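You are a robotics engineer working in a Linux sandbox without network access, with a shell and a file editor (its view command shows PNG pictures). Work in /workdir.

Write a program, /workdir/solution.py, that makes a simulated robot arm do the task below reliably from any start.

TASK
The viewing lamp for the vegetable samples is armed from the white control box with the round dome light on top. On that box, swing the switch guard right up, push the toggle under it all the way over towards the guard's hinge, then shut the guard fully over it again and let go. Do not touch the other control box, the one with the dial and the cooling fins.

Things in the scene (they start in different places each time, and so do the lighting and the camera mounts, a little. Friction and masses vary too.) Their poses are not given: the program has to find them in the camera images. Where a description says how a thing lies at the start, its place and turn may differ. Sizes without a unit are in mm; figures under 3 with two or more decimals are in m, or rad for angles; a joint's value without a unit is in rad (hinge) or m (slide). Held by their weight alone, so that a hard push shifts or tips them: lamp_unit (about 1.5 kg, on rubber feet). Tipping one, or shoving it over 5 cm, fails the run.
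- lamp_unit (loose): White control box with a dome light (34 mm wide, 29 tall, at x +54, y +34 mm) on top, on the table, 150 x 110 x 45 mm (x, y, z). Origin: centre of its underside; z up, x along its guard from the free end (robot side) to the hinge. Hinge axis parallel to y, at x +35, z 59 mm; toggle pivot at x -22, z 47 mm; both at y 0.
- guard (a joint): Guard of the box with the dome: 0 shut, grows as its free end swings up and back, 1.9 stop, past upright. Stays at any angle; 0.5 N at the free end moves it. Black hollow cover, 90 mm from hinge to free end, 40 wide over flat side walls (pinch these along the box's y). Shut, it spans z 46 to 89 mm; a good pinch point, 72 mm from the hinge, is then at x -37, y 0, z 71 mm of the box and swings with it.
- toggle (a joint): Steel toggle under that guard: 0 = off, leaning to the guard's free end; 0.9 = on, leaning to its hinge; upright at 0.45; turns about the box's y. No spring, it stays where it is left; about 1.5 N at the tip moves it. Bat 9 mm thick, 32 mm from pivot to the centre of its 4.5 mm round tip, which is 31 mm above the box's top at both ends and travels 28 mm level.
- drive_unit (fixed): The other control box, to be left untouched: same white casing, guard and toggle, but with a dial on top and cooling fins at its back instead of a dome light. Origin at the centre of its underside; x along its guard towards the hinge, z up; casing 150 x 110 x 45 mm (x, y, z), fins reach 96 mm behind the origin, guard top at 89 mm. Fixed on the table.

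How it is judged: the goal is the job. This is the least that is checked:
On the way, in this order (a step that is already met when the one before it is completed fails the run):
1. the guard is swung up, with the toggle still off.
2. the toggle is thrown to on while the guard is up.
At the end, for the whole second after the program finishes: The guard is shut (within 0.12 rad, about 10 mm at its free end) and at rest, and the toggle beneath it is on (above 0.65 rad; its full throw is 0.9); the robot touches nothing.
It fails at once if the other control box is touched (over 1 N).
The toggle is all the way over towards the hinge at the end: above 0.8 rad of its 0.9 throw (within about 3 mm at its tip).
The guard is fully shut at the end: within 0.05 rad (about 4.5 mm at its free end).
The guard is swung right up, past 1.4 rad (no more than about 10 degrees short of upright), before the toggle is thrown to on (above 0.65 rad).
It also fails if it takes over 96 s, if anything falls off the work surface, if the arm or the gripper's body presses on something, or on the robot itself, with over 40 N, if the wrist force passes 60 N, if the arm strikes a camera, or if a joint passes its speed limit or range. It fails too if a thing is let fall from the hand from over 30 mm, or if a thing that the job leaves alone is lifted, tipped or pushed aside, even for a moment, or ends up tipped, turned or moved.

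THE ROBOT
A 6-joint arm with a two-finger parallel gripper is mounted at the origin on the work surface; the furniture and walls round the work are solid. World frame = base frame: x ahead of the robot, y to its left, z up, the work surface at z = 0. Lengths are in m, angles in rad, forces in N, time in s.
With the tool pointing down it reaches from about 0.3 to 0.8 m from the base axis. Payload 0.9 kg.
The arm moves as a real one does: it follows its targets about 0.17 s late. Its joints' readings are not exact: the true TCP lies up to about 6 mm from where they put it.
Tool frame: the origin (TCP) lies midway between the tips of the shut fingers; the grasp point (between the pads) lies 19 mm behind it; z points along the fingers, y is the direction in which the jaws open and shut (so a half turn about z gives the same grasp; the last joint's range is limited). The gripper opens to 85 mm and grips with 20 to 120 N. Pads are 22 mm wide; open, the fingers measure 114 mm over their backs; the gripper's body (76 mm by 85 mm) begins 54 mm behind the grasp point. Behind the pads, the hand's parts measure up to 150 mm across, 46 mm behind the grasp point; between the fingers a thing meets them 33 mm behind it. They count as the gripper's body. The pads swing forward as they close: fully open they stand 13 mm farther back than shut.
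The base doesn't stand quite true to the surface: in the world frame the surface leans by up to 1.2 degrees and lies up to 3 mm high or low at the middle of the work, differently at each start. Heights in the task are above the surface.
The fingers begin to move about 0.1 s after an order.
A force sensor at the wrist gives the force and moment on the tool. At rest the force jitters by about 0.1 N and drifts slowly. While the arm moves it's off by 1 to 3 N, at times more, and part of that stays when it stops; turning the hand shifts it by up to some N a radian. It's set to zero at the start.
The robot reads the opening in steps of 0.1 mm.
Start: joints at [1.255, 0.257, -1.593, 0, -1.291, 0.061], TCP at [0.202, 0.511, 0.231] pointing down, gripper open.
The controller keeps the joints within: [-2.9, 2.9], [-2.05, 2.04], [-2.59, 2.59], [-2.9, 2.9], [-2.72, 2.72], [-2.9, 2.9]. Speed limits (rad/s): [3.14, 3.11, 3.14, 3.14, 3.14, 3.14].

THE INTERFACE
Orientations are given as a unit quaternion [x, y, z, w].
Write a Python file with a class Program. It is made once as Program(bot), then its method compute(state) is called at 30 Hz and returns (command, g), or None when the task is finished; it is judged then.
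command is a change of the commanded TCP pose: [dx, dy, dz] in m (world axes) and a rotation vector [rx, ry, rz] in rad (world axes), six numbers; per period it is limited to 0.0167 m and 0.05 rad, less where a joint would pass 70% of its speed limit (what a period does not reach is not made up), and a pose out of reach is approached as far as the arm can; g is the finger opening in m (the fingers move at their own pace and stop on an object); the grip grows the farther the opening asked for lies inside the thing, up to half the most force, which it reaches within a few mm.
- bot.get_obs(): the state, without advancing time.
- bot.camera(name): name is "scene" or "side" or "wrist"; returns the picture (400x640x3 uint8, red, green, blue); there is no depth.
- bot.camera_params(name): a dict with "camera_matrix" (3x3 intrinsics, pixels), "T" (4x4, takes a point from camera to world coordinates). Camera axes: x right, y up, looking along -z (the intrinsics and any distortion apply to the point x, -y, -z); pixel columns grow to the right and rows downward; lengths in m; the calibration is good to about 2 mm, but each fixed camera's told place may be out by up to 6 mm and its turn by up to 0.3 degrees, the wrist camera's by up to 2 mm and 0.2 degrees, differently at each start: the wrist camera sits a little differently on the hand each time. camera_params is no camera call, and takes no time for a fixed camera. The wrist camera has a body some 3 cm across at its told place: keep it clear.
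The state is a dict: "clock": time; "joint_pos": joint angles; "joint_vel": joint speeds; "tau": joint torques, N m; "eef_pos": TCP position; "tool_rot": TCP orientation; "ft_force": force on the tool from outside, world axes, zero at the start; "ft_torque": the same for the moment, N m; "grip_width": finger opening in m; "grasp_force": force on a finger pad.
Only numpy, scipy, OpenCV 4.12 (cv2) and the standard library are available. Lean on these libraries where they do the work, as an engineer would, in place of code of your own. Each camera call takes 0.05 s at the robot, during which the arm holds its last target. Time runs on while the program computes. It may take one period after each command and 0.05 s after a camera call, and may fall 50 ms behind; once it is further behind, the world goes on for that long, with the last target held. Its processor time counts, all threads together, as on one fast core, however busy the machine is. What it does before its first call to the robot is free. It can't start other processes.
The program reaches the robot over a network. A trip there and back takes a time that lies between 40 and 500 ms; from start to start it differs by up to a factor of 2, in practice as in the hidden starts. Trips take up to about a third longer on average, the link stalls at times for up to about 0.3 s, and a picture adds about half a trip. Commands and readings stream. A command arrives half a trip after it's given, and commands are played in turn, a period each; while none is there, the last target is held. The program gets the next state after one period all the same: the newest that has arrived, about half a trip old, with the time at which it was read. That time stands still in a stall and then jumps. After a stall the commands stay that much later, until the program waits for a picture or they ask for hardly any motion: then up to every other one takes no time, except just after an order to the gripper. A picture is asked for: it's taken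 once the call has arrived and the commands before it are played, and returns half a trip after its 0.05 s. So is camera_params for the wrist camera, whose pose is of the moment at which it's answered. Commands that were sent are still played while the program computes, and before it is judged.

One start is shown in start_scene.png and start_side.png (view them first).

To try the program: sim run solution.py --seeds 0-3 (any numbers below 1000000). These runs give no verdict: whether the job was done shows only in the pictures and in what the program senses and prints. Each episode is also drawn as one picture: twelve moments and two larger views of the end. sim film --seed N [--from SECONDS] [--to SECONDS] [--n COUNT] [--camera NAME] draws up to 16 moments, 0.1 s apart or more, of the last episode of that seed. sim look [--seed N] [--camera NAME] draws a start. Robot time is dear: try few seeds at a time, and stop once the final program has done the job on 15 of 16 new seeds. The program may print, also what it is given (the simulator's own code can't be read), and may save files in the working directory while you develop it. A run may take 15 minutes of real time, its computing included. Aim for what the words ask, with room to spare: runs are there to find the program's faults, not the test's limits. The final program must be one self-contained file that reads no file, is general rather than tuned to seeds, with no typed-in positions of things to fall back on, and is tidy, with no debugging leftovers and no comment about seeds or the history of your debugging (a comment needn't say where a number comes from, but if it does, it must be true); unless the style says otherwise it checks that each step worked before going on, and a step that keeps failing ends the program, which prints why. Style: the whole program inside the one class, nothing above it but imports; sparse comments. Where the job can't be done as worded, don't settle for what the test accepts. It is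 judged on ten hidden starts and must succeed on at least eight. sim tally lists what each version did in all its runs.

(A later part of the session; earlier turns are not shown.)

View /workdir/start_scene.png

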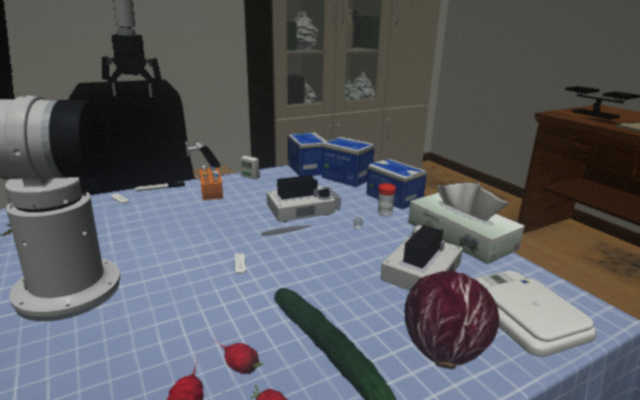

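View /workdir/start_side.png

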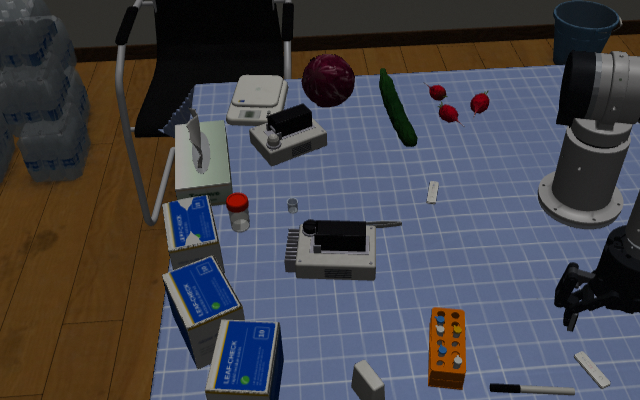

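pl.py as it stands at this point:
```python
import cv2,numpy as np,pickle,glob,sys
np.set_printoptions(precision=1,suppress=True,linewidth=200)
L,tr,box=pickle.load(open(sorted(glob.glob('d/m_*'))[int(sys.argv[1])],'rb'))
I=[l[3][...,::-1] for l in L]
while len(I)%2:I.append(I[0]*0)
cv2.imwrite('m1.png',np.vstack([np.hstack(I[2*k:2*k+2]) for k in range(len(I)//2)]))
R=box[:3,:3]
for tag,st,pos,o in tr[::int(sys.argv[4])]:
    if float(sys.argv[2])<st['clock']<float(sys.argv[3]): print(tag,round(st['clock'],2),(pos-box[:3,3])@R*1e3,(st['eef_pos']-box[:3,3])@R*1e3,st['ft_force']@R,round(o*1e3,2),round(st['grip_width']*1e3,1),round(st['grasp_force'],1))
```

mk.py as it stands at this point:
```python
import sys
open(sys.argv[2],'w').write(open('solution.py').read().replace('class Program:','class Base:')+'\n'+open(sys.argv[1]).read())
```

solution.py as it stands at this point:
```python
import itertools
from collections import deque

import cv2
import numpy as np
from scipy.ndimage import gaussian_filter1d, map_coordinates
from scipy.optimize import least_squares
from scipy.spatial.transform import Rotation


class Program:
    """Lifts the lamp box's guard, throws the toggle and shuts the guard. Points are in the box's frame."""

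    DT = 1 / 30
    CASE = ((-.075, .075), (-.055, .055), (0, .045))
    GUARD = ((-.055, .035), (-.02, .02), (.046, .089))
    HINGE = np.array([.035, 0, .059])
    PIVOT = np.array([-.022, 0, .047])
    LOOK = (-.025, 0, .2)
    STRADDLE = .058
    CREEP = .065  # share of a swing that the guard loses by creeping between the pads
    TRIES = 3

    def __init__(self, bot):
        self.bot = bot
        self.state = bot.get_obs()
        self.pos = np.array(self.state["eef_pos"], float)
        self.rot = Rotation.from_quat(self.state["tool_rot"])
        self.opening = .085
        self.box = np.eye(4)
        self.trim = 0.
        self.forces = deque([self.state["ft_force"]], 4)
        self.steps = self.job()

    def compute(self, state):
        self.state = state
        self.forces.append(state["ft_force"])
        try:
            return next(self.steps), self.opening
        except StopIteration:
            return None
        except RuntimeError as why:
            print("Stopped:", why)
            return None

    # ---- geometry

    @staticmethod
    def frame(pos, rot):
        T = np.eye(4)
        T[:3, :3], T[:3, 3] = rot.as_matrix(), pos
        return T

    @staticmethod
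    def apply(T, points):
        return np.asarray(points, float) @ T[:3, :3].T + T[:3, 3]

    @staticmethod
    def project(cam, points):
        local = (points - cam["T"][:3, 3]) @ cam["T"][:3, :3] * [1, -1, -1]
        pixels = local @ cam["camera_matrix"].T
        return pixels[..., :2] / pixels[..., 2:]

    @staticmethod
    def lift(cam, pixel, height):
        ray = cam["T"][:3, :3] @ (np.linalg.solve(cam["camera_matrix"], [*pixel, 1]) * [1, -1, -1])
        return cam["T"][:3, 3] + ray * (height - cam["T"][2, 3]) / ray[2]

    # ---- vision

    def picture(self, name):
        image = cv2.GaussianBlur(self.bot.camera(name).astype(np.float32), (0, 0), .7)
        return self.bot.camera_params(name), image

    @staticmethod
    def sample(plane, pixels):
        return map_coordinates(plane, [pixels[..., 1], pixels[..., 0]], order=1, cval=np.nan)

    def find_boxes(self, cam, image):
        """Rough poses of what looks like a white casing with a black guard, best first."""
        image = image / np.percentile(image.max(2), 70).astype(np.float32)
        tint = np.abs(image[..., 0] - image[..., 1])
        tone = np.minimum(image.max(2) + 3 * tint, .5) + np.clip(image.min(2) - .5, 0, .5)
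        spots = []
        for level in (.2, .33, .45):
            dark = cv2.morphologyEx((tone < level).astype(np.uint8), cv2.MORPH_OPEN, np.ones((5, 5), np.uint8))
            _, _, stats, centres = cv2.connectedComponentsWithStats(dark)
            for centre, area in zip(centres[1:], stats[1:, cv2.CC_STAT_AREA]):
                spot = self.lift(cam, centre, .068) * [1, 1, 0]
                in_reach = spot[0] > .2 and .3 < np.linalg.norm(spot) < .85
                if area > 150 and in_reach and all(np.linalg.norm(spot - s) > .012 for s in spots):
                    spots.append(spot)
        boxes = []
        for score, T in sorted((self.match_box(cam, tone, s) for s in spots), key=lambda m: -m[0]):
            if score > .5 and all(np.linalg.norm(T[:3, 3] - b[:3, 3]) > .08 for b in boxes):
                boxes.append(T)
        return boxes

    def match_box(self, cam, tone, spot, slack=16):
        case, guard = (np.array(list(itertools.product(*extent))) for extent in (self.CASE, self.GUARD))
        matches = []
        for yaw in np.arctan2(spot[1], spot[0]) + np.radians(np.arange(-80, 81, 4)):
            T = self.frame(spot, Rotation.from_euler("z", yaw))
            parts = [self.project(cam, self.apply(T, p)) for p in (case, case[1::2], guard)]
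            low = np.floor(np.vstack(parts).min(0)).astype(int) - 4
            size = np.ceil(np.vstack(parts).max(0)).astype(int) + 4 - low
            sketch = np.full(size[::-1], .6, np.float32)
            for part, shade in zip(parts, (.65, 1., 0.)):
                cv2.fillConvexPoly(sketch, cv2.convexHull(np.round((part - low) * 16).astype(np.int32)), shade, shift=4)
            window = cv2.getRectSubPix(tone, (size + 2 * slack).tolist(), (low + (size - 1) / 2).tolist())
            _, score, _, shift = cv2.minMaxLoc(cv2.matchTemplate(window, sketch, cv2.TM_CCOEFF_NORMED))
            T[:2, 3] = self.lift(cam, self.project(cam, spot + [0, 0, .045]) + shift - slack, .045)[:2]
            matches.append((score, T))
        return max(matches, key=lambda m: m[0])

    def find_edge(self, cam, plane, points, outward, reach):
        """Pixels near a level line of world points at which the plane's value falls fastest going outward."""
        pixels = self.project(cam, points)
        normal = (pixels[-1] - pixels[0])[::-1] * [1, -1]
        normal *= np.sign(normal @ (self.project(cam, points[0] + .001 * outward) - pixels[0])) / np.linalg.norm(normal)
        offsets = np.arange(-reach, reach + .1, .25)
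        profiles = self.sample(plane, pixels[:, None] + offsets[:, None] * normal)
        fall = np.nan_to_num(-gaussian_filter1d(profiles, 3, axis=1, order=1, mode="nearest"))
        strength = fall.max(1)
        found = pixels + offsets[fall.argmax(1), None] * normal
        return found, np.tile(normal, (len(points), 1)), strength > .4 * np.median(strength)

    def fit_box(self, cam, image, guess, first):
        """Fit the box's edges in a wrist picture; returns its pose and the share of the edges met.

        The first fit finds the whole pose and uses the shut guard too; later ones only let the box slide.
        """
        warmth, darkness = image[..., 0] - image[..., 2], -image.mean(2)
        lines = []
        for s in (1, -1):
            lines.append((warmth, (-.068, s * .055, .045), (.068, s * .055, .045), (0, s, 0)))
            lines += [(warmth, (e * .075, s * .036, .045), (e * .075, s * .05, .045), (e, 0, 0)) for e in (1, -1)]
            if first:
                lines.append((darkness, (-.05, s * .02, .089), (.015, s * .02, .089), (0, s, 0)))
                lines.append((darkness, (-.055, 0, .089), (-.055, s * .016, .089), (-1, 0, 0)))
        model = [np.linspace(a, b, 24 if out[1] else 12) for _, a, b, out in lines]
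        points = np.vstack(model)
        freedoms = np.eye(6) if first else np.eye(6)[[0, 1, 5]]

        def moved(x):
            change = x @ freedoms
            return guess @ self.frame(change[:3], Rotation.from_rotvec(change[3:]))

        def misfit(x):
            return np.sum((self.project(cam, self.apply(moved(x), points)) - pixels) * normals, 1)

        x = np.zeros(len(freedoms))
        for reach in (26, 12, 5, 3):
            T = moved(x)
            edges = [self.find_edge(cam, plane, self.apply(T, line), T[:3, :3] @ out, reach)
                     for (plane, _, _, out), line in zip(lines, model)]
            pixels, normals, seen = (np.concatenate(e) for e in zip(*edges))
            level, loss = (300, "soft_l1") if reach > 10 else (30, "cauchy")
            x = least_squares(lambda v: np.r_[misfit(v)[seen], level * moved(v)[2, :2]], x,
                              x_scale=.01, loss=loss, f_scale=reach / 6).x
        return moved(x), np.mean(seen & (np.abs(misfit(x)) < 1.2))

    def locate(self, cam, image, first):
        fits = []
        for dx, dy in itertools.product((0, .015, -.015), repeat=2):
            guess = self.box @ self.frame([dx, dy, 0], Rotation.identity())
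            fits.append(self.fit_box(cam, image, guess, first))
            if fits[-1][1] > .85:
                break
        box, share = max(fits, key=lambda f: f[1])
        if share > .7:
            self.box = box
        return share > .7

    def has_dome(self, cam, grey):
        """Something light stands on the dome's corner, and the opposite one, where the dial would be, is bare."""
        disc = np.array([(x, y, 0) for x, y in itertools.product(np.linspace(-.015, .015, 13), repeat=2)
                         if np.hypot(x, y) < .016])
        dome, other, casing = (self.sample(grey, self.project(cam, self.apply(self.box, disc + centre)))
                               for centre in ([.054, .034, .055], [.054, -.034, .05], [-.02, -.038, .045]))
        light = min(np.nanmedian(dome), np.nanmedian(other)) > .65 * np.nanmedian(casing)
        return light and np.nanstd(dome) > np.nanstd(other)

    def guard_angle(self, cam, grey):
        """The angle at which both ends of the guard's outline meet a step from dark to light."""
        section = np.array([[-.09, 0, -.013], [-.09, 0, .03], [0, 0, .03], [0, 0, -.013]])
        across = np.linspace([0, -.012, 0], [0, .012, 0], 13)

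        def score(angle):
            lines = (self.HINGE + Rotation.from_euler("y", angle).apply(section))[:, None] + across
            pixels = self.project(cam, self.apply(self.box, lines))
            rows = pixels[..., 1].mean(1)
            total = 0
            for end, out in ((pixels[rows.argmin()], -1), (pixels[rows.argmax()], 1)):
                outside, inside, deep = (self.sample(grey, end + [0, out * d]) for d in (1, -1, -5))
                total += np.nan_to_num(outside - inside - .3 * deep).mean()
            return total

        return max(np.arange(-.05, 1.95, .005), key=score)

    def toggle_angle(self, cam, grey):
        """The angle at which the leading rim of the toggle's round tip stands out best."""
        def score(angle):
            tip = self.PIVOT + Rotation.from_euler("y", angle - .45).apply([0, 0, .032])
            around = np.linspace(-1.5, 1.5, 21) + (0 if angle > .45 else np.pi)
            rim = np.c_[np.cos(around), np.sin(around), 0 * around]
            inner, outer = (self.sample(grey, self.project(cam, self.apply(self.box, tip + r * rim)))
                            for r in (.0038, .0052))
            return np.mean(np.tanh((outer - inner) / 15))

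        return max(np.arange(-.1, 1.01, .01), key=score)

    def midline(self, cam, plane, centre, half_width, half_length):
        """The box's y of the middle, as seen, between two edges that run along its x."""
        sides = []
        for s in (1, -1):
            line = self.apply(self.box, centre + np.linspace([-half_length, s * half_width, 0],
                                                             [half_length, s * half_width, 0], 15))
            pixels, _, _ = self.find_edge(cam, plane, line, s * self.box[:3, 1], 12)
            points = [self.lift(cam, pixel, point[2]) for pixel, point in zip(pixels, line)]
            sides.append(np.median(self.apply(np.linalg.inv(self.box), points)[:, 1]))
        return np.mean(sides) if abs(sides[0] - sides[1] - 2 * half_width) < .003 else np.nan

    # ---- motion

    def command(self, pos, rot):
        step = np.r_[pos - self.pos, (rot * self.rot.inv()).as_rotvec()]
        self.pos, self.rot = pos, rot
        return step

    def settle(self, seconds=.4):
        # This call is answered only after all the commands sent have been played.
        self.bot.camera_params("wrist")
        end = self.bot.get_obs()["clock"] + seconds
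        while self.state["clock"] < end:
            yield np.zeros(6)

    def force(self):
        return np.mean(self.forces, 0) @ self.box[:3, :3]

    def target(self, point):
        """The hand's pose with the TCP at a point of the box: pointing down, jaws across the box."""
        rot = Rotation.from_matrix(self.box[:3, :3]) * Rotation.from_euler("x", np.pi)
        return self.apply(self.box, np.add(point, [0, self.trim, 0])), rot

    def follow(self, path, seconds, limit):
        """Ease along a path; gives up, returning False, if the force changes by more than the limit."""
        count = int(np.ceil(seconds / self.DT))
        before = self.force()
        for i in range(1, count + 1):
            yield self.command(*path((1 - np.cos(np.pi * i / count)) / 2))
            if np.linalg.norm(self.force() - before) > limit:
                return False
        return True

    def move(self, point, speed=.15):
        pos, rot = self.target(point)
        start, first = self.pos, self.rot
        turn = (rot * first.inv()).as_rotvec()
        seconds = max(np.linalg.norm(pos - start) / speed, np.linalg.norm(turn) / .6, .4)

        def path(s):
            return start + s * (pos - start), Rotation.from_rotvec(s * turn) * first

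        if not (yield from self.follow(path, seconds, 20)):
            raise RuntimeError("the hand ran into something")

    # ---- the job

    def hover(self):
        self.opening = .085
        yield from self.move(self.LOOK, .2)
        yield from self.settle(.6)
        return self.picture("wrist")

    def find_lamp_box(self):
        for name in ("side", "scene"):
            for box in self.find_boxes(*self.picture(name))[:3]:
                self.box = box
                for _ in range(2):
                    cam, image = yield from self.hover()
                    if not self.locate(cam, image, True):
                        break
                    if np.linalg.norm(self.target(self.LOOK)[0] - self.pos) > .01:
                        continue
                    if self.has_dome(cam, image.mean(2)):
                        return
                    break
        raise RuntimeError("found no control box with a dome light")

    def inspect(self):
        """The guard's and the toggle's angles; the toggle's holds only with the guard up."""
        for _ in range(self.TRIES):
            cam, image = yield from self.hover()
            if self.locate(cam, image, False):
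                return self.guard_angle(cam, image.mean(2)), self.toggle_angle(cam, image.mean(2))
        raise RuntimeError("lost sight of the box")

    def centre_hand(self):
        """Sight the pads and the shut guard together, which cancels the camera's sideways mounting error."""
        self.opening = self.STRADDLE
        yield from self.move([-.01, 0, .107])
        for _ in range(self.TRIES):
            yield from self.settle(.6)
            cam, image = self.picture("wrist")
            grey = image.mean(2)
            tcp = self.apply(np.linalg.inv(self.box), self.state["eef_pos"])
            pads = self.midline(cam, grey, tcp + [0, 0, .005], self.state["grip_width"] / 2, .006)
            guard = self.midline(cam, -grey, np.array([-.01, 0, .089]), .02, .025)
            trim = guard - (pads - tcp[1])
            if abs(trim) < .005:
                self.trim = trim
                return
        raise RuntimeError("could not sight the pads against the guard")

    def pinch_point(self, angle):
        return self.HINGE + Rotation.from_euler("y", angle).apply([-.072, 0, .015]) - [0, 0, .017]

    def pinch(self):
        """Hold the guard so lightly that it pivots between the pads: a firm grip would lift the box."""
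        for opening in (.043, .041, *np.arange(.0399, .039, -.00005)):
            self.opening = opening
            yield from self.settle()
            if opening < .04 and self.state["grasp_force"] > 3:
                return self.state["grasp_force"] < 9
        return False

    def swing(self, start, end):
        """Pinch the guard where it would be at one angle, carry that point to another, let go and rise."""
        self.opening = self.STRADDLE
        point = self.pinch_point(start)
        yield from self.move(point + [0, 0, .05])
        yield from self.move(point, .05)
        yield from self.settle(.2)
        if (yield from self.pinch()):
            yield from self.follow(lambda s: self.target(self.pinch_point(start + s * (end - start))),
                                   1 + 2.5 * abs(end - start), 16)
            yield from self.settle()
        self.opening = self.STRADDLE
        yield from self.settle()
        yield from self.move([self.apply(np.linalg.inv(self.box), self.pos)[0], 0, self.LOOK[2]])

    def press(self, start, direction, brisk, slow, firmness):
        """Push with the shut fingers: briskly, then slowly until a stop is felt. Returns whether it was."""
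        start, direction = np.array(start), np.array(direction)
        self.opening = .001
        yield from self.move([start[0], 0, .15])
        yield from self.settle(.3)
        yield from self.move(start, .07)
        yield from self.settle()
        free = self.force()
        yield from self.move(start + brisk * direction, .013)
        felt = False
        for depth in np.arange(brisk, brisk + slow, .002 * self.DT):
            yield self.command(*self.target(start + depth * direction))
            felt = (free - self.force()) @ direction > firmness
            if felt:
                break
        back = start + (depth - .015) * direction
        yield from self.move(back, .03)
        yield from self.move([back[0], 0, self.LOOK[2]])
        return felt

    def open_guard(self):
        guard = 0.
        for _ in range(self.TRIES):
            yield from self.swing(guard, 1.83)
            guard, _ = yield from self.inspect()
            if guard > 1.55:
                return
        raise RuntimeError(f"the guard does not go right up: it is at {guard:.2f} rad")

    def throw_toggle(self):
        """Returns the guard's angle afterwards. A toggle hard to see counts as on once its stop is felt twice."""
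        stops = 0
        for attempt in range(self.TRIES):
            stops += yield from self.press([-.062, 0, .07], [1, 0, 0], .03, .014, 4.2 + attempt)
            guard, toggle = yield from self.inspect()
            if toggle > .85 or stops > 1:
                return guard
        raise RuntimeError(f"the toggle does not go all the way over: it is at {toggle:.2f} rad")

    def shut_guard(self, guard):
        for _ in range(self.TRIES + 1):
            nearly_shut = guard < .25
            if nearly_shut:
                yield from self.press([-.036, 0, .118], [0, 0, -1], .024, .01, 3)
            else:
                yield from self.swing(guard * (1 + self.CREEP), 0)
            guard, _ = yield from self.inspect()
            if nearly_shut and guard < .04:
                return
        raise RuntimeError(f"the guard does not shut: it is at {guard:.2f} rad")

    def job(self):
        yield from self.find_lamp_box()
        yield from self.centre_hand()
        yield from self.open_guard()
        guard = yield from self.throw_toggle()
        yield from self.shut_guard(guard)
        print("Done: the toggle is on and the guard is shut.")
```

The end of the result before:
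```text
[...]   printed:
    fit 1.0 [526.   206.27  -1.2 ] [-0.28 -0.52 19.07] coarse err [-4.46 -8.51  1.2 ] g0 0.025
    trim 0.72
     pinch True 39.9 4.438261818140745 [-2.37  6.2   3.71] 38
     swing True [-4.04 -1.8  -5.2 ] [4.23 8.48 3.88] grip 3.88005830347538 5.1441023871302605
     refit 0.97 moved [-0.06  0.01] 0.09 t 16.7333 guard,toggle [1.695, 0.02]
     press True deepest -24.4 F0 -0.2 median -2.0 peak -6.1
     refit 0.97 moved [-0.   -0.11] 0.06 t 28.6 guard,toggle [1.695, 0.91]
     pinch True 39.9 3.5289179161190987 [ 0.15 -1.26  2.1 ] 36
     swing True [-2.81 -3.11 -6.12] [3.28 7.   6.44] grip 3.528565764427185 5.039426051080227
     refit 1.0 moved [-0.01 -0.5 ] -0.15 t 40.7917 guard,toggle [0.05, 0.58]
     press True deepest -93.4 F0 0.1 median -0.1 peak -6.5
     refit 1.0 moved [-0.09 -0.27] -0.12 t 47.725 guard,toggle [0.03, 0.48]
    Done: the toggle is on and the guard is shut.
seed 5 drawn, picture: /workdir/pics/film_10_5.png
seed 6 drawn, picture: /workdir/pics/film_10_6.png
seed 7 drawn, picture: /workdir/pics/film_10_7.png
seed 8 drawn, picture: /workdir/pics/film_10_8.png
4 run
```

```bash
cd /workdir; python3 pl.py -1 42.5 46.8 3; python3 pl.py -3 42.5 46.8 3
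```

View /workdir/pics/film_10_7.png

```text
push 42.58 [-33.3   0.6 162.5] [-24.8   0.7 200.1] [ 0.1 -1.7  0.9] 1.0 77.3 0.0
push 42.67 [-35.8   0.6 150.9] [-25.2   0.5 191.5] [ 1.  -0.4  0.5] 1.0 63.4 0.0
push 42.84 [-36.    0.6 150. ] [-31.9  -1.  165.1] [-1.3 -2.1  0.3] 1.0 38.3 0.0
push 42.94 [-36.    0.6 150. ] [-34.6  -1.  155.5] [-0.3 -2.  -0.9] 1.0 22.4 0.0
push 43.04 [-36.    0.6 150. ] [-35.2  -0.3 152.4] [-0.2 -1.1 -0.1] 1.0 6.7 0.0
push 43.14 [-36.    0.6 148.4] [-35.3   0.2 151.6] [ 0.5 -1.5  0.4] 1.0 1.0 0.0
push 43.24 [-36.    0.6 140.9] [-35.5   0.5 151.3] [ 0.1 -1.2  0.2] 1.0 1.0 0.0
push 43.34 [-36.    0.6 130.4] [-35.5   0.7 150.4] [-0.3 -1.9  0.5] 1.0 1.0 0.0
push 43.36 [-36.    0.6 121.5] [-35.4   0.7 150. ] [-0.3 -1.4  0.4] 1.0 1.0 0.0
push 43.36 [-36.    0.6 118. ] [-35.4   0.7 150. ] [-0.3 -1.4  0.4] 1.0 1.0 0.0
push 43.94 [-36.    0.6 118. ] [-36.1   0.6 122.8] [ 0.4 -1.7 -0.8] 1.0 1.0 0.0
push 44.04 [-36.    0.6 118. ] [-36.4   0.6 119.4] [-0.2 -1.6 -0.4] 1.0 1.0 0.0
push 44.14 [-36.    0.6 118. ] [-36.1   0.8 118.8] [ 0.2 -1.6  0.1] 1.0 1.0 0.0
push 44.24 [-36.    0.6 118. ] [-35.9   0.9 118.8] [ 0.2 -1.5  0. ] 1.0 1.0 0.0
push 44.34 [-36.    0.6 117.8] [-35.9   0.9 118.7] [ 0.1 -1.5  0.6] 1.0 1.0 0.0
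push 44.44 [-36.    0.6 117.3] [-36.    0.9 118.7] [ 0.2 -1.4  0.3] 1.0 1.0 0.0
push 44.54 [-36.    0.6 116.5] [-35.9   0.9 118.6] [ 0.4 -1.3  0.2] 1.0 1.0 0.0
push 44.64 [-36.    0.6 115.4] [-35.9   0.9 118.3] [ 0.  -1.6  0.2] 1.0 1.0 0.0
push 44.74 [-36.    0.6 114. ] [-36.    0.9 117.6] [ 0.3 -1.6 -0.1] 1.0 1.0 0.0
push 44.84 [-36.    0.6 112.4] [-36.    0.9 116.6] [-0.1 -1.3 -0.2] 1.0 1.0 0.0
push 44.94 [-36.    0.6 110.6] [-36.    0.9 115.4] [-0.2 -1.9 -0.2] 1.0 1.0 0.0
push 45.04 [-36.    0.6 108.7] [-36.    0.9 114. ] [-0.7 -1.5 -0.4] 1.0 1.0 0.0
push 45.14 [-36.    0.6 106.7] [-36.    0.9 112.3] [-0.1 -1.9  0. ] 1.0 1.0 0.0
push 45.24 [-36.    0.6 104.7] [-36.    0.8 110.5] [ 0.2 -1.5  0.1] 1.0 1.0 0.0
push 45.34 [-36.    0.6 102.7] [-36.    0.9 108.6] [-0.1 -0.9 -0.2] 1.0 1.0 0.0
push 45.44 [-36.    0.6 100.8] [-36.1   1.  106.6] [ 0.3 -2.2  0.6] 1.0 1.0 0.0
push 45.54 [-36.    0.6  99.1] [-36.1   1.  104.6] [ 0.  -1.9 -0.4] 1.0 1.0 0.0
push 45.64 [-36.    0.6  97.5] [-36.    0.9 102.7] [ 1. -2.  0.] 1.0 1.0 0.0
push 45.74 [-36.    0.6  96.2] [-36.    0.9 100.9] [ 0.1 -1.4 -0.3] 1.0 1.0 0.0
push 45.84 [-36.    0.6  95.2] [-36.1   1.   99.2] [ 0.5 -1.9  0.6] 1.0 1.0 0.0
push 45.94 [-36.    0.6  94.5] [-36.1   1.   97.7] [ 0.4 -1.5  0.1] 1.0 1.0 0.0
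push 46.04 [-36.    0.6  94.1] [-36.1   0.9  96.5] [-0.3 -1.5  0.7] 1.0 1.0 0.2
push 46.14 [-36.    0.6  94. ] [-36.1   0.9  95.6] [-0.1 -1.1  0.4] 1.0 1.0 0.2
push 46.24 [-36.    0.6  93.8] [-36.1   0.9  95. ] [-0.3 -1.6  0.2] 1.0 1.0 0.2
push 46.34 [-36.    0.6  93.6] [-36.1   0.9  94.7] [-0.  -1.7  0.3] 1.0 1.0 0.2
push 46.44 [-36.    0.6  93.4] [-36.    0.9  94.5] [-0.1 -1.7  0.2] 1.0 1.0 0.2
push 46.54 [-36.    0.6  93.2] [-36.    0.9  94.3] [-0.1 -1.5 -0.2] 1.0 1.0 0.2
push 46.64 [-36.    0.6  93. ] [-36.    0.9  94.1] [-0.  -1.7 -0. ] 1.0 1.0 0.2
push 46.74 [-36.    0.6  92.8] [-36.    0.9  93.9] [-0.1 -1.9  0. ] 1.0 1.0 0.2
push 42.51 [-36.    1.5 118. ] [-36.3   1.5 124.9] [ 0.9 -0.6 -0.4] 1.0 1.0 0.0
push 42.6 [-36.    1.5 118. ] [-36.5   1.6 120.4] [ 1.   0.  -0.3] 1.0 1.0 0.0
push 42.7 [-36.    1.5 118. ] [-36.2   1.7 119.1] [1.2 0.2 0.2] 1.0 1.0 0.0
push 42.81 [-36.    1.5 118. ] [-35.9   1.8 118.9] [ 1.2 -0.3  0.3] 1.0 1.0 0.0
push 42.9 [-36.    1.5 117.9] [-35.8   1.8 118.8] [ 1.4 -0.3 -0.1] 1.0 1.0 0.0
push 43.0 [-36.    1.5 117.5] [-35.8   1.8 118.8] [ 1.4 -0.2 -0. ] 1.0 1.0 0.0
push 43.1 [-36.    1.5 116.8] [-35.8   1.8 118.7] [ 1.3 -0.4  0.2] 1.0 1.0 0.0
push 43.21 [-36.    1.5 115.8] [-35.9   1.8 118.3] [ 1.7 -0.4  0.2] 1.0 1.0 0.0
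push 43.31 [-36.    1.5 114.5] [-35.9   1.8 117.7] [ 1.8 -0.8 -0. ] 1.0 1.0 0.0
push 43.41 [-36.    1.5 112.9] [-36.    1.8 116.8] [ 1.3 -0.5 -0. ] 1.0 1.0 0.0
push 43.51 [-36.    1.5 111.2] [-36.    1.8 115.7] [ 1.5 -0.1  0.4] 1.0 1.0 0.0
push 43.61 [-36.    1.5 109.3] [-36.    1.8 114.3] [ 1.6 -0.6  0.1] 1.0 1.0 0.0
push 43.7 [-36.    1.5 107.3] [-36.    1.8 112.8] [ 1.7 -0.8  0.2] 1.0 1.0 0.0
push 43.8 [-36.    1.5 105.3] [-36.    1.8 111. ] [ 1.5 -0.4  0.2] 1.0 1.0 0.0
push 43.9 [-36.    1.5 103.3] [-36.    1.8 109.1] [ 1.5 -0.2  0.5] 1.0 1.0 0.0
push 44.01 [-36.    1.5 101.4] [-36.    1.9 106.9] [ 1.7 -0.5  0.1] 1.0 1.0 0.0
push 44.11 [-36.    1.5  99.6] [-36.    1.9 105. ] [ 1.9 -0.7  0.4] 1.0 1.0 0.0
push 44.2 [-36.    1.5  98. ] [-36.    1.9 103.2] [ 1.7 -1.1  0.9] 1.0 1.0 0.0
push 44.31 [-36.    1.5  96.6] [-36.    1.9 101.2] [ 1.7 -1.   0.8] 1.0 1.0 0.0
push 44.41 [-36.    1.5  95.5] [-36.    1.9  99.5] [ 1.4 -0.9 -0.2] 1.0 1.0 0.0
push 44.51 [-36.    1.5  94.7] [-36.    1.9  98. ] [ 1.5 -0.6  0. ] 1.0 1.0 0.0
push 44.61 [-36.    1.5  94.2] [-36.    1.9  96.7] [ 1.9 -0.4  0.5] 1.0 1.0 0.0
push 44.7 [-36.    1.5  94. ] [-36.    1.8  95.8] [2.  0.1 0. ] 1.0 1.0 0.0
push 44.81 [-36.    1.5  93.9] [-36.1   1.8  95.1] [ 1.5 -0.5  0.3] 1.0 1.0 0.2
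push 44.9 [-36.    1.5  93.7] [-36.    1.8  94.7] [ 1.4 -0.5  0.5] 1.0 1.0 0.2
push 45.0 [-36.    1.5  93.5] [-36.    1.8  94.6] [ 1.4 -0.6  0.1] 1.0 1.0 0.2
push 45.11 [-36.    1.5  93.3] [-36.    1.8  94.4] [ 1.3 -0.3  0.4] 1.0 1.0 0.2
push 45.21 [-36.    1.5  93.1] [-36.    1.8  94.2] [ 0.9 -0.3  1.4] 1.0 1.0 0.6
push 45.3 [-36.    1.5  92.9] [-36.    1.8  94.1] [ 0.7 -0.1  3.1] 1.0 1.0 1.5
push 45.41 [-36.    1.5  93.4] [-36.    1.9  94. ] [ 0.  -1.1  5.5] 1.0 1.0 2.6
push 45.5 [-36.    1.5  96.1] [-36.    1.9  94. ] [-0.8 -1.3  7.2] 1.0 1.0 3.6
push 45.61 [-36.    1.5 100.3] [-36.    1.9  93.9] [-1.  -1.3  7.5] 1.0 1.0 3.6
push 45.7 [-36.    1.5 104.5] [-36.    1.9  94. ] [ 0.8 -1.6  6.2] 1.0 1.0 3.2
push 45.81 [-36.    1.5 107.2] [-37.9   1.8  95. ] [ 1.2 -0.7 -0.3] 1.0 1.0 0.0
push 45.91 [-36.    1.5 108.4] [-38.7   1.8  99. ] [ 1.2 -0.3  0.6] 1.0 1.0 0.0
push 46.01 [-36.    1.5 117.5] [-37.3   2.  104. ] [ 2.2 -0.2 -0.4] 1.0 1.0 0.0
push 46.1 [-36.    1.5 135.4] [-36.7   2.1 107. ] [1.3 0.7 0. ] 1.0 1.0 0.0
push 46.21 [-36.    1.5 157.7] [-37.1   2.1 113.5] [ 2.1 -0.3 -0.7] 1.0 1.0 0.0
push 46.3 [-36.    1.5 179.1] [-36.8   2.3 125.7] [ 2.2 -0.7 -0.6] 1.0 1.0 0.0
push 46.41 [-36.    1.5 194.4] [-36.2   2.7 146.4] [1.6 0.6 0.6] 1.0 1.0 0.0
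push 46.5 [-36.    1.5 200. ] [-35.7   3.  165.7] [ 1.7 -0.   0.6] 1.0 1.0 0.0
 46.61 [-34.4   1.5 200. ] [-35.3   3.4 185.2] [ 2.3  0.  -0.1] 85.0 1.0 0.0
 46.71 [-30.5   1.5 200. ] [-35.2   3.5 195.6] [ 1.5 -0.3  0.4] 85.0 1.6 0.0
```

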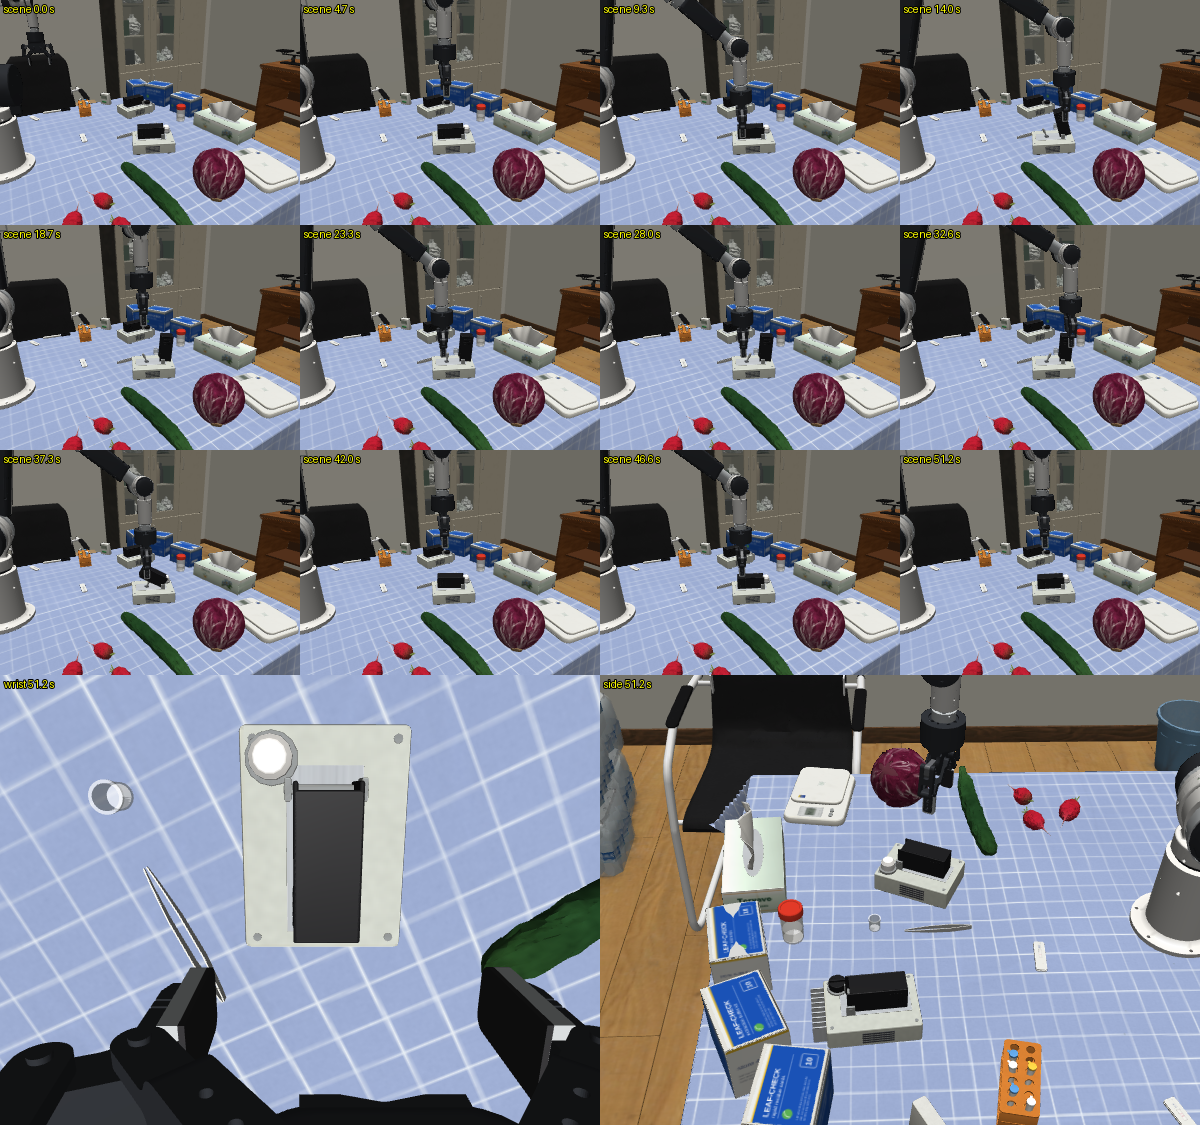

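```bash
cd /workdir; cp p5.txt p6.txt; cat >> p6.txt <<'E'
    def job(s):
        yield from s.find_lamp_box()
        yield from s.press([-.036,0,.104],[0,0,-1],.006,.014,3)
        s.trim=-.036
        yield from s.press([.06,0,.06],[0,0,-1],.006,.014,3)
E
python3 mk.py p6.txt probe.py; sim run probe.py --seeds 7
```

```text
seed 7: ran (21.89 s, 0.4 s of it while the program computed)
  peaks (forces smoothed over 0.04 s; joint_speed as a share of its limit): {'wrist_N': 7.87, 'joint_speed': 0.26}
  printed:
    fit 1.0 [ 477.05 -133.51   -1.75] [  0.82  -0.98 -25.08] coarse err [-0.86  2.47  1.73] g0 0.035
     press True deepest -92.9 F0 -0.4 median -0.2 peak -7.6
     press True deepest -47.7 F0 0.2 median -0.1 peak -7.5
seed 7 drawn, picture: /workdir/pics/film_11_7.png
1 run
```

```bash
cd /workdir; python3 - <<'E'
s=open('solution.py').read()
def rep(a,b):
    global s
    assert s.count(a)==1,a
    s=s.replace(a,b)
rep("[0, 0, .03], [0, 0, -.013]]","[.0007, 0, .03], [0, 0, -.013]]")
rep("[-.062, 0, .07], [1, 0, 0], .03, .014","[-.062, 0, .072], [1, 0, 0], .031, .014")
rep("[-.036, 0, .118], [0, 0, -1], .024, .01, 3","[-.036, 0, .12], [0, 0, -1], .023, .012, 3")
open('solution.py','w').write(s)
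E
cat > t5.py <<'E'
import cv2,numpy as np,pickle,glob,time
from solution import Program,Rotation
P=Program.__new__(Program);rows=[]
for f in sorted(glob.glob('d/m_*'))[2:]:
    L,tr,box=pickle.load(open(f,'rb'));first=True;r=[];o=[]
    for k,(_,c,p,im,b) in enumerate(L):
        if c!='wrist' or p['T'][2,3]<.3: continue
        im=im.astype('f4');P.box=b;P.locate(p,im,first);first=False
        r.append(round(P.guard_angle(p,im.mean(2)).item(),3))
        u=P.project(p,P.apply(P.box,[.035,0,.089]))
        o.append(cv2.resize(cv2.getRectSubPix(im[...,::-1].astype('u1'),(80,40),u.tolist()),None,fx=3,fy=3))
    print(r,(box[:2,3]*1e3).round());rows.append(np.hstack((o+[o[0]*0]*6)[:6]))
cv2.imwrite('m1.png',np.vstack(rows))
E
python3 t5.py
```

View /workdir/m1.png

```text
[0.045, 0.005, 1.67, 1.67, 1.03, -0.0] [542. 136.]
[-0.005, 0.035, 1.645, 1.645, -0.0] [ 448. -174.]
[0.005, 1.7, 1.7, 0.005, -0.0] [437. 146.]
[0.01, 1.705, 1.705, -0.04, -0.0] [ 461. -111.]
[-0.0, 1.695, 1.695, 0.025, -0.005] [526. 206.]
[0.02, 1.67, 1.67, 0.055, -0.0] [ 477. -133.]
[0.02] [ 477. -134.]
```

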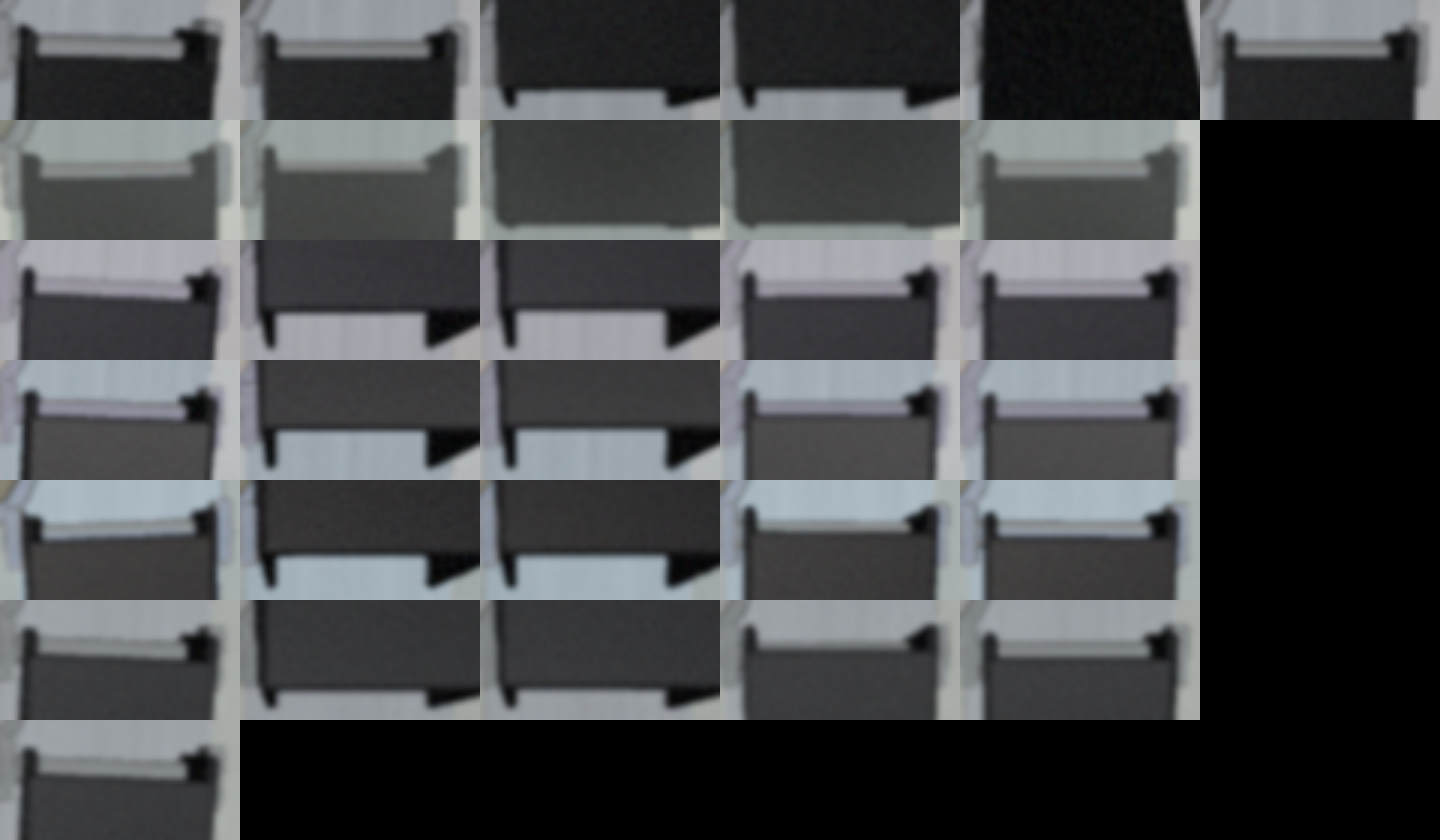

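```bash
cd /workdir; python3 - <<'E'
s=open('solution.py').read()
def rep(a,b):
    global s
    assert s.count(a)==1,a
    s=s.replace(a,b)
rep("< .85\n                if area","< .8\n                if area")
rep("np.arange(-.05, 1.95, .005)","np.arange(-.02, 1.95, .005)")
a=s.index("    def open_guard")
s=s[:a]+'''    def open_guard(self):
        guard = 0.
        for _ in range(self.TRIES):
            yield from self.swing(guard, 1.83)
            guard, _ = yield from self.inspect()
            if guard > 1.55:
                print(f"Guard up: {guard:.2f} rad")
                return
        raise RuntimeError(f"the guard does not go right up: it is at {guard:.2f} rad")

    def throw_toggle(self):
        """Returns the guard's angle afterwards. A toggle hard to see counts as on once its stop is felt twice."""
        stops = 0
        for attempt in range(self.TRIES):
            stops += yield from self.press([-.062, 0, .072], [1, 0, 0], .031, .014, 4.2 + attempt)
            guard, toggle = yield from self.inspect()
            if toggle > .85 or stops > 1:
                print(f"Toggle on: {toggle:.2f} rad, stop felt {stops} of {attempt + 1} times")
                return guard
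        raise RuntimeError(f"the toggle does not go all the way over: it is at {toggle:.2f} rad")

    def shut_guard(self, guard):
        for _ in range(self.TRIES + 1):
            seated = False
            if guard > .25:
                yield from self.swing(guard * (1 + self.CREEP), 0)
            else:
                seated = yield from self.press([-.036, 0, .12], [0, 0, -1], .023, .012, 3)
            guard, _ = yield from self.inspect()
            if seated and guard < .03:
                print(f"Guard shut: {guard:.2f} rad")
                return
        raise RuntimeError(f"the guard does not shut: it is at {guard:.2f} rad")

    def job(self):
        yield from self.find_lamp_box()
        found = self.box
        yield from self.centre_hand()
        yield from self.open_guard()
        guard = yield from self.throw_toggle()
        yield from self.shut_guard(guard)
        print(f"Done; the box shifted {1000 * np.linalg.norm(self.box[:3, 3] - found[:3, 3]):.1f} mm")
'''
open('solution.py','w').write(s)
E
cat > t6.py <<'E'
import cv2,numpy as np,pickle,glob
from solution import Program,Rotation
np.set_printoptions(precision=3,suppress=True)
L=pickle.load(open(sorted(glob.glob('d/h_*'))[-1],'rb'))
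P=Program.__new__(Program)
B=lambda im:cv2.GaussianBlur(im.astype('f4'),(0,0),.7)
for i in(0,2): f=P.find_boxes(L[i][2],B(L[i][3]));print(L[i][1],[b[:2,3] for b in f])
for tag,c,p,im,*_ in L[3:]:
    P.box=f[1 if 'b1' in tag else 0];print(tag,P.locate(p,B(im),True),P.has_dome(p,B(im).mean(2)))
d=pickle.load(open(glob.glob('d/p_*')[0],'rb'));print([b[:2,3] for b in P.find_boxes(d['scene'][0],B(d['scene'][1]))])
for f in sorted(glob.glob('d/m_*'))[2:]:
    L,tr,box=pickle.load(open(f,'rb'));print([b[:2,3] for b in P.find_boxes(L[0][2],L[0][3].astype('f4'))],end=' ')
    _,c,p,im,P.box=L[1];g=im.mean(2);P.locate(p,im.astype('f4'),True)
    disc=np.array([(x,y,0) for x in np.linspace(-.015,.015,13) for y in np.linspace(-.015,.015,13) if np.hypot(x,y)<.016])
    print([(round(np.median(v)),round(v.std(),1).item()) for v in (P.sample(g,P.project(p,P.apply(P.box,disc+c))) for c in ([.054, .034, .055], [.054, -.034, .05], [-.02, -.038, .045]))])
E
python3 t6.py
```

```text
scene [array([0.502, 0.18 ]), array([ 0.604, -0.175])]
side [array([0.503, 0.166]), array([ 0.605, -0.184]), array([ 0.516, -0.372])]
b0z0.19 True True
b0z0.13 True True
shut True True
b1z0.19 True False
b1z0.13 True False
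[array([ 0.454, -0.174]), array([0.613, 0.186])]
[array([0.553, 0.144]), array([ 0.578, -0.161])] [(142, 25.2), (172, 6.0), (175, 55.0)]
[array([ 0.449, -0.18 ]), array([0.61, 0.19])] [(145, 17.4), (194, 7.6), (194, 25.5)]
[array([0.438, 0.145]), array([ 0.49 , -0.177])] [(156, 22.3), (178, 3.1), (180, 39.4)]
[array([ 0.461, -0.107]), array([0.555, 0.268]), array([ 0.517, -0.349])] [(168, 24.4), (190, 5.8), (190, 39.4)]
[array([0.524, 0.197]), array([ 0.599, -0.204])] [(152, 21.7), (170, 3.4), (174, 24.8)]
[array([ 0.477, -0.131]), array([0.575, 0.204]), array([ 0.514, -0.351])] [(160, 25.8), (168, 4.0), (171, 37.3)]
[array([ 0.477, -0.131]), array([0.575, 0.204]), array([ 0.514, -0.351])] [(160, 25.8), (168, 4.0), (171, 37.3)]
```

```bash
cd /workdir; sed -i 's/> .65 \* np.nanmedian(casing)/> .55 * np.nanmedian(casing)/' solution.py; sim run solution.py --seeds 100-105
```

```text
seed 100: ran (51.1 s, 0.61 s of it while the program computed)
  peaks (forces smoothed over 0.04 s; joint_speed as a share of its limit): {'wrist_N': 9.47, 'joint_speed': 0.2}
  printed:
    Guard up: 1.68 rad
    Toggle on: 0.91 rad, stop felt 1 of 1 times
    Guard shut: 0.00 rad
    Done; the box shifted 1.3 mm
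seed 101: ran (53.32 s, 0.63 s of it while the program computed)
  peaks (forces smoothed over 0.04 s; joint_speed as a share of its limit): {'wrist_N': 9.36, 'joint_speed': 0.23}
  printed:
    Guard up: 1.69 rad
    Toggle on: 0.92 rad, stop felt 1 of 1 times
    Guard shut: 0.00 rad
    Done; the box shifted 0.6 mm
seed 102: stopped at 35.96 s: the arm or the gripper's body pressed on something with over 40 N (gripper body on guard_c3) (35.96 s, 0.34 s of it while the program computed)
  peaks (forces smoothed over 0.04 s; joint_speed as a share of its limit): {'wrist_N': 17.09, 'joint_speed': 0.2}
  printed:
    Guard up: 1.75 rad
    Toggle on: 0.90 rad, stop felt 1 of 1 times
seed 103: ran (54.83 s, 0.7 s of it while the program computed)
  peaks (forces smoothed over 0.04 s; joint_speed as a share of its limit): {'wrist_N': 7.99, 'joint_speed': 0.28}
  printed:
    Guard up: 1.68 rad
    Toggle on: 0.92 rad, stop felt 1 of 1 times
    Guard shut: 0.00 rad
    Done; the box shifted 0.2 mm
seed 104: ran (52.05 s, 0.5 s of it while the program computed)
  peaks (forces smoothed over 0.04 s; joint_speed as a share of its limit): {'wrist_N': 7.62, 'joint_speed': 0.21}
  printed:
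    Guard up: 1.70 rad
    Toggle on: 0.91 rad, stop felt 1 of 1 times
    Guard shut: -0.02 rad
    Done; the box shifted 1.6 mm
seed 105: ran (50.11 s, 0.48 s of it while the program computed)
  peaks (forces smoothed over 0.04 s; joint_speed as a share of its limit): {'wrist_N': 9.29, 'joint_speed': 0.26}
  printed:
    Guard up: 1.69 rad
    Toggle on: 0.91 rad, stop felt 1 of 1 times
    Guard shut: 0.01 rad
    Done; the box shifted 0.1 mm
seed 100 drawn, picture: /workdir/pics/film_17_100.png
seed 101 drawn, picture: /workdir/pics/film_17_101.png
seed 102 drawn, picture: /workdir/pics/film_17_102.png
seed 103 drawn, picture: /workdir/pics/film_17_103.png
seed 104 drawn, picture: /workdir/pics/film_17_104.png
seed 105 drawn, picture: /workdir/pics/film_17_105.png
6 run
```

```bash
cd /workdir; sim film --seed 102 --from 33 --to 36 --n 8 --camera wrist; sim film --seed 102 --from 34.5 --to 36 --n 4 --camera side
```

View /workdir/pics/film_17_102.png

```text
picture: /workdir/pics/part_0_102.png
picture: /workdir/pics/part_1_102.png
```

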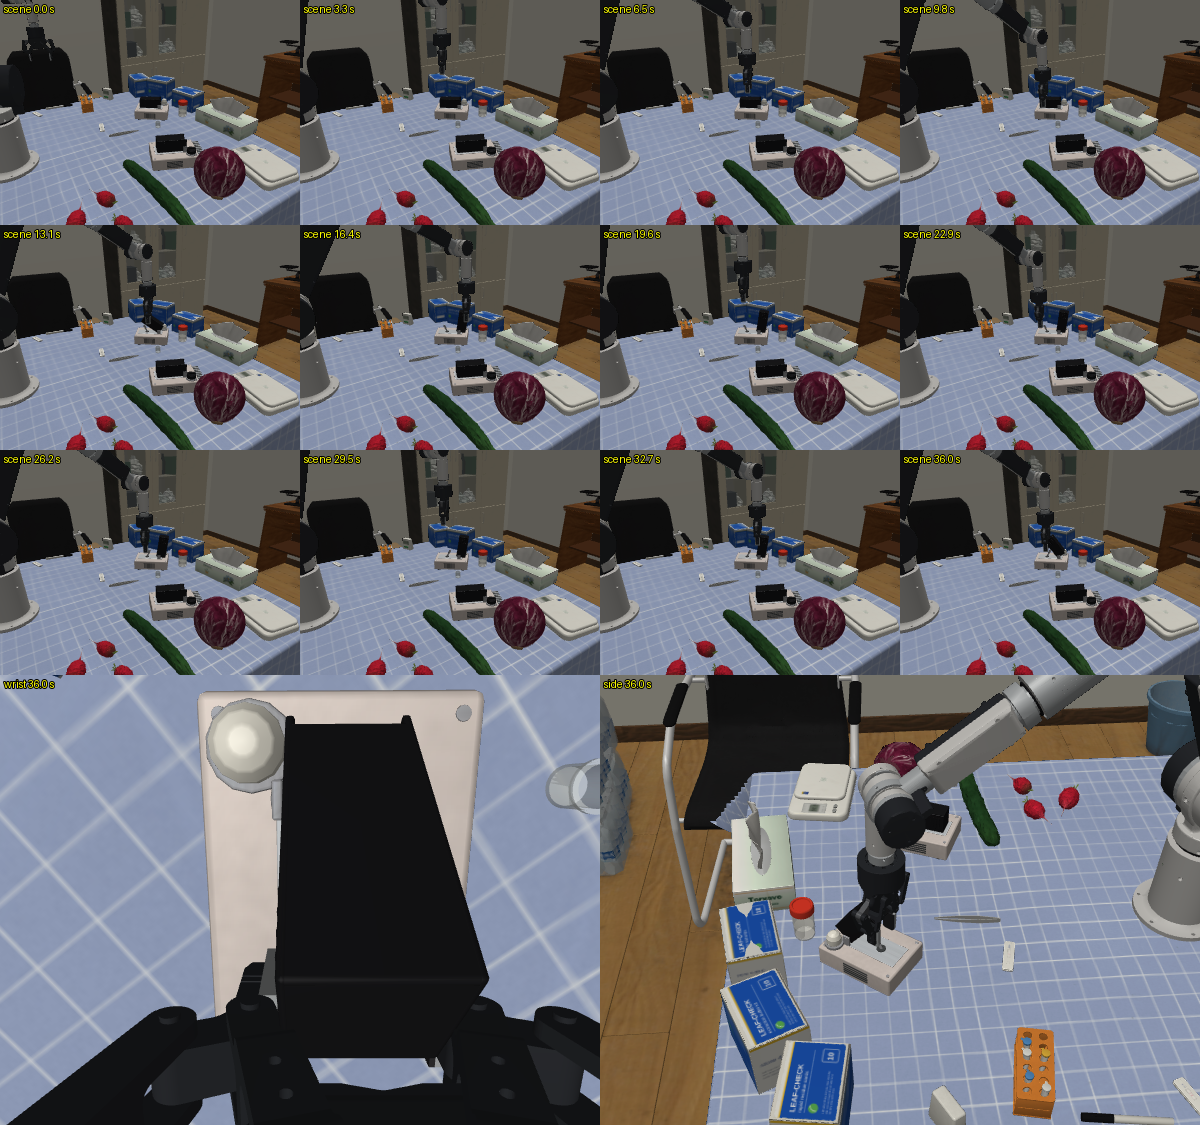

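View /workdir/pics/part_0_102.png

View /workdir/pics/part_1_102.png

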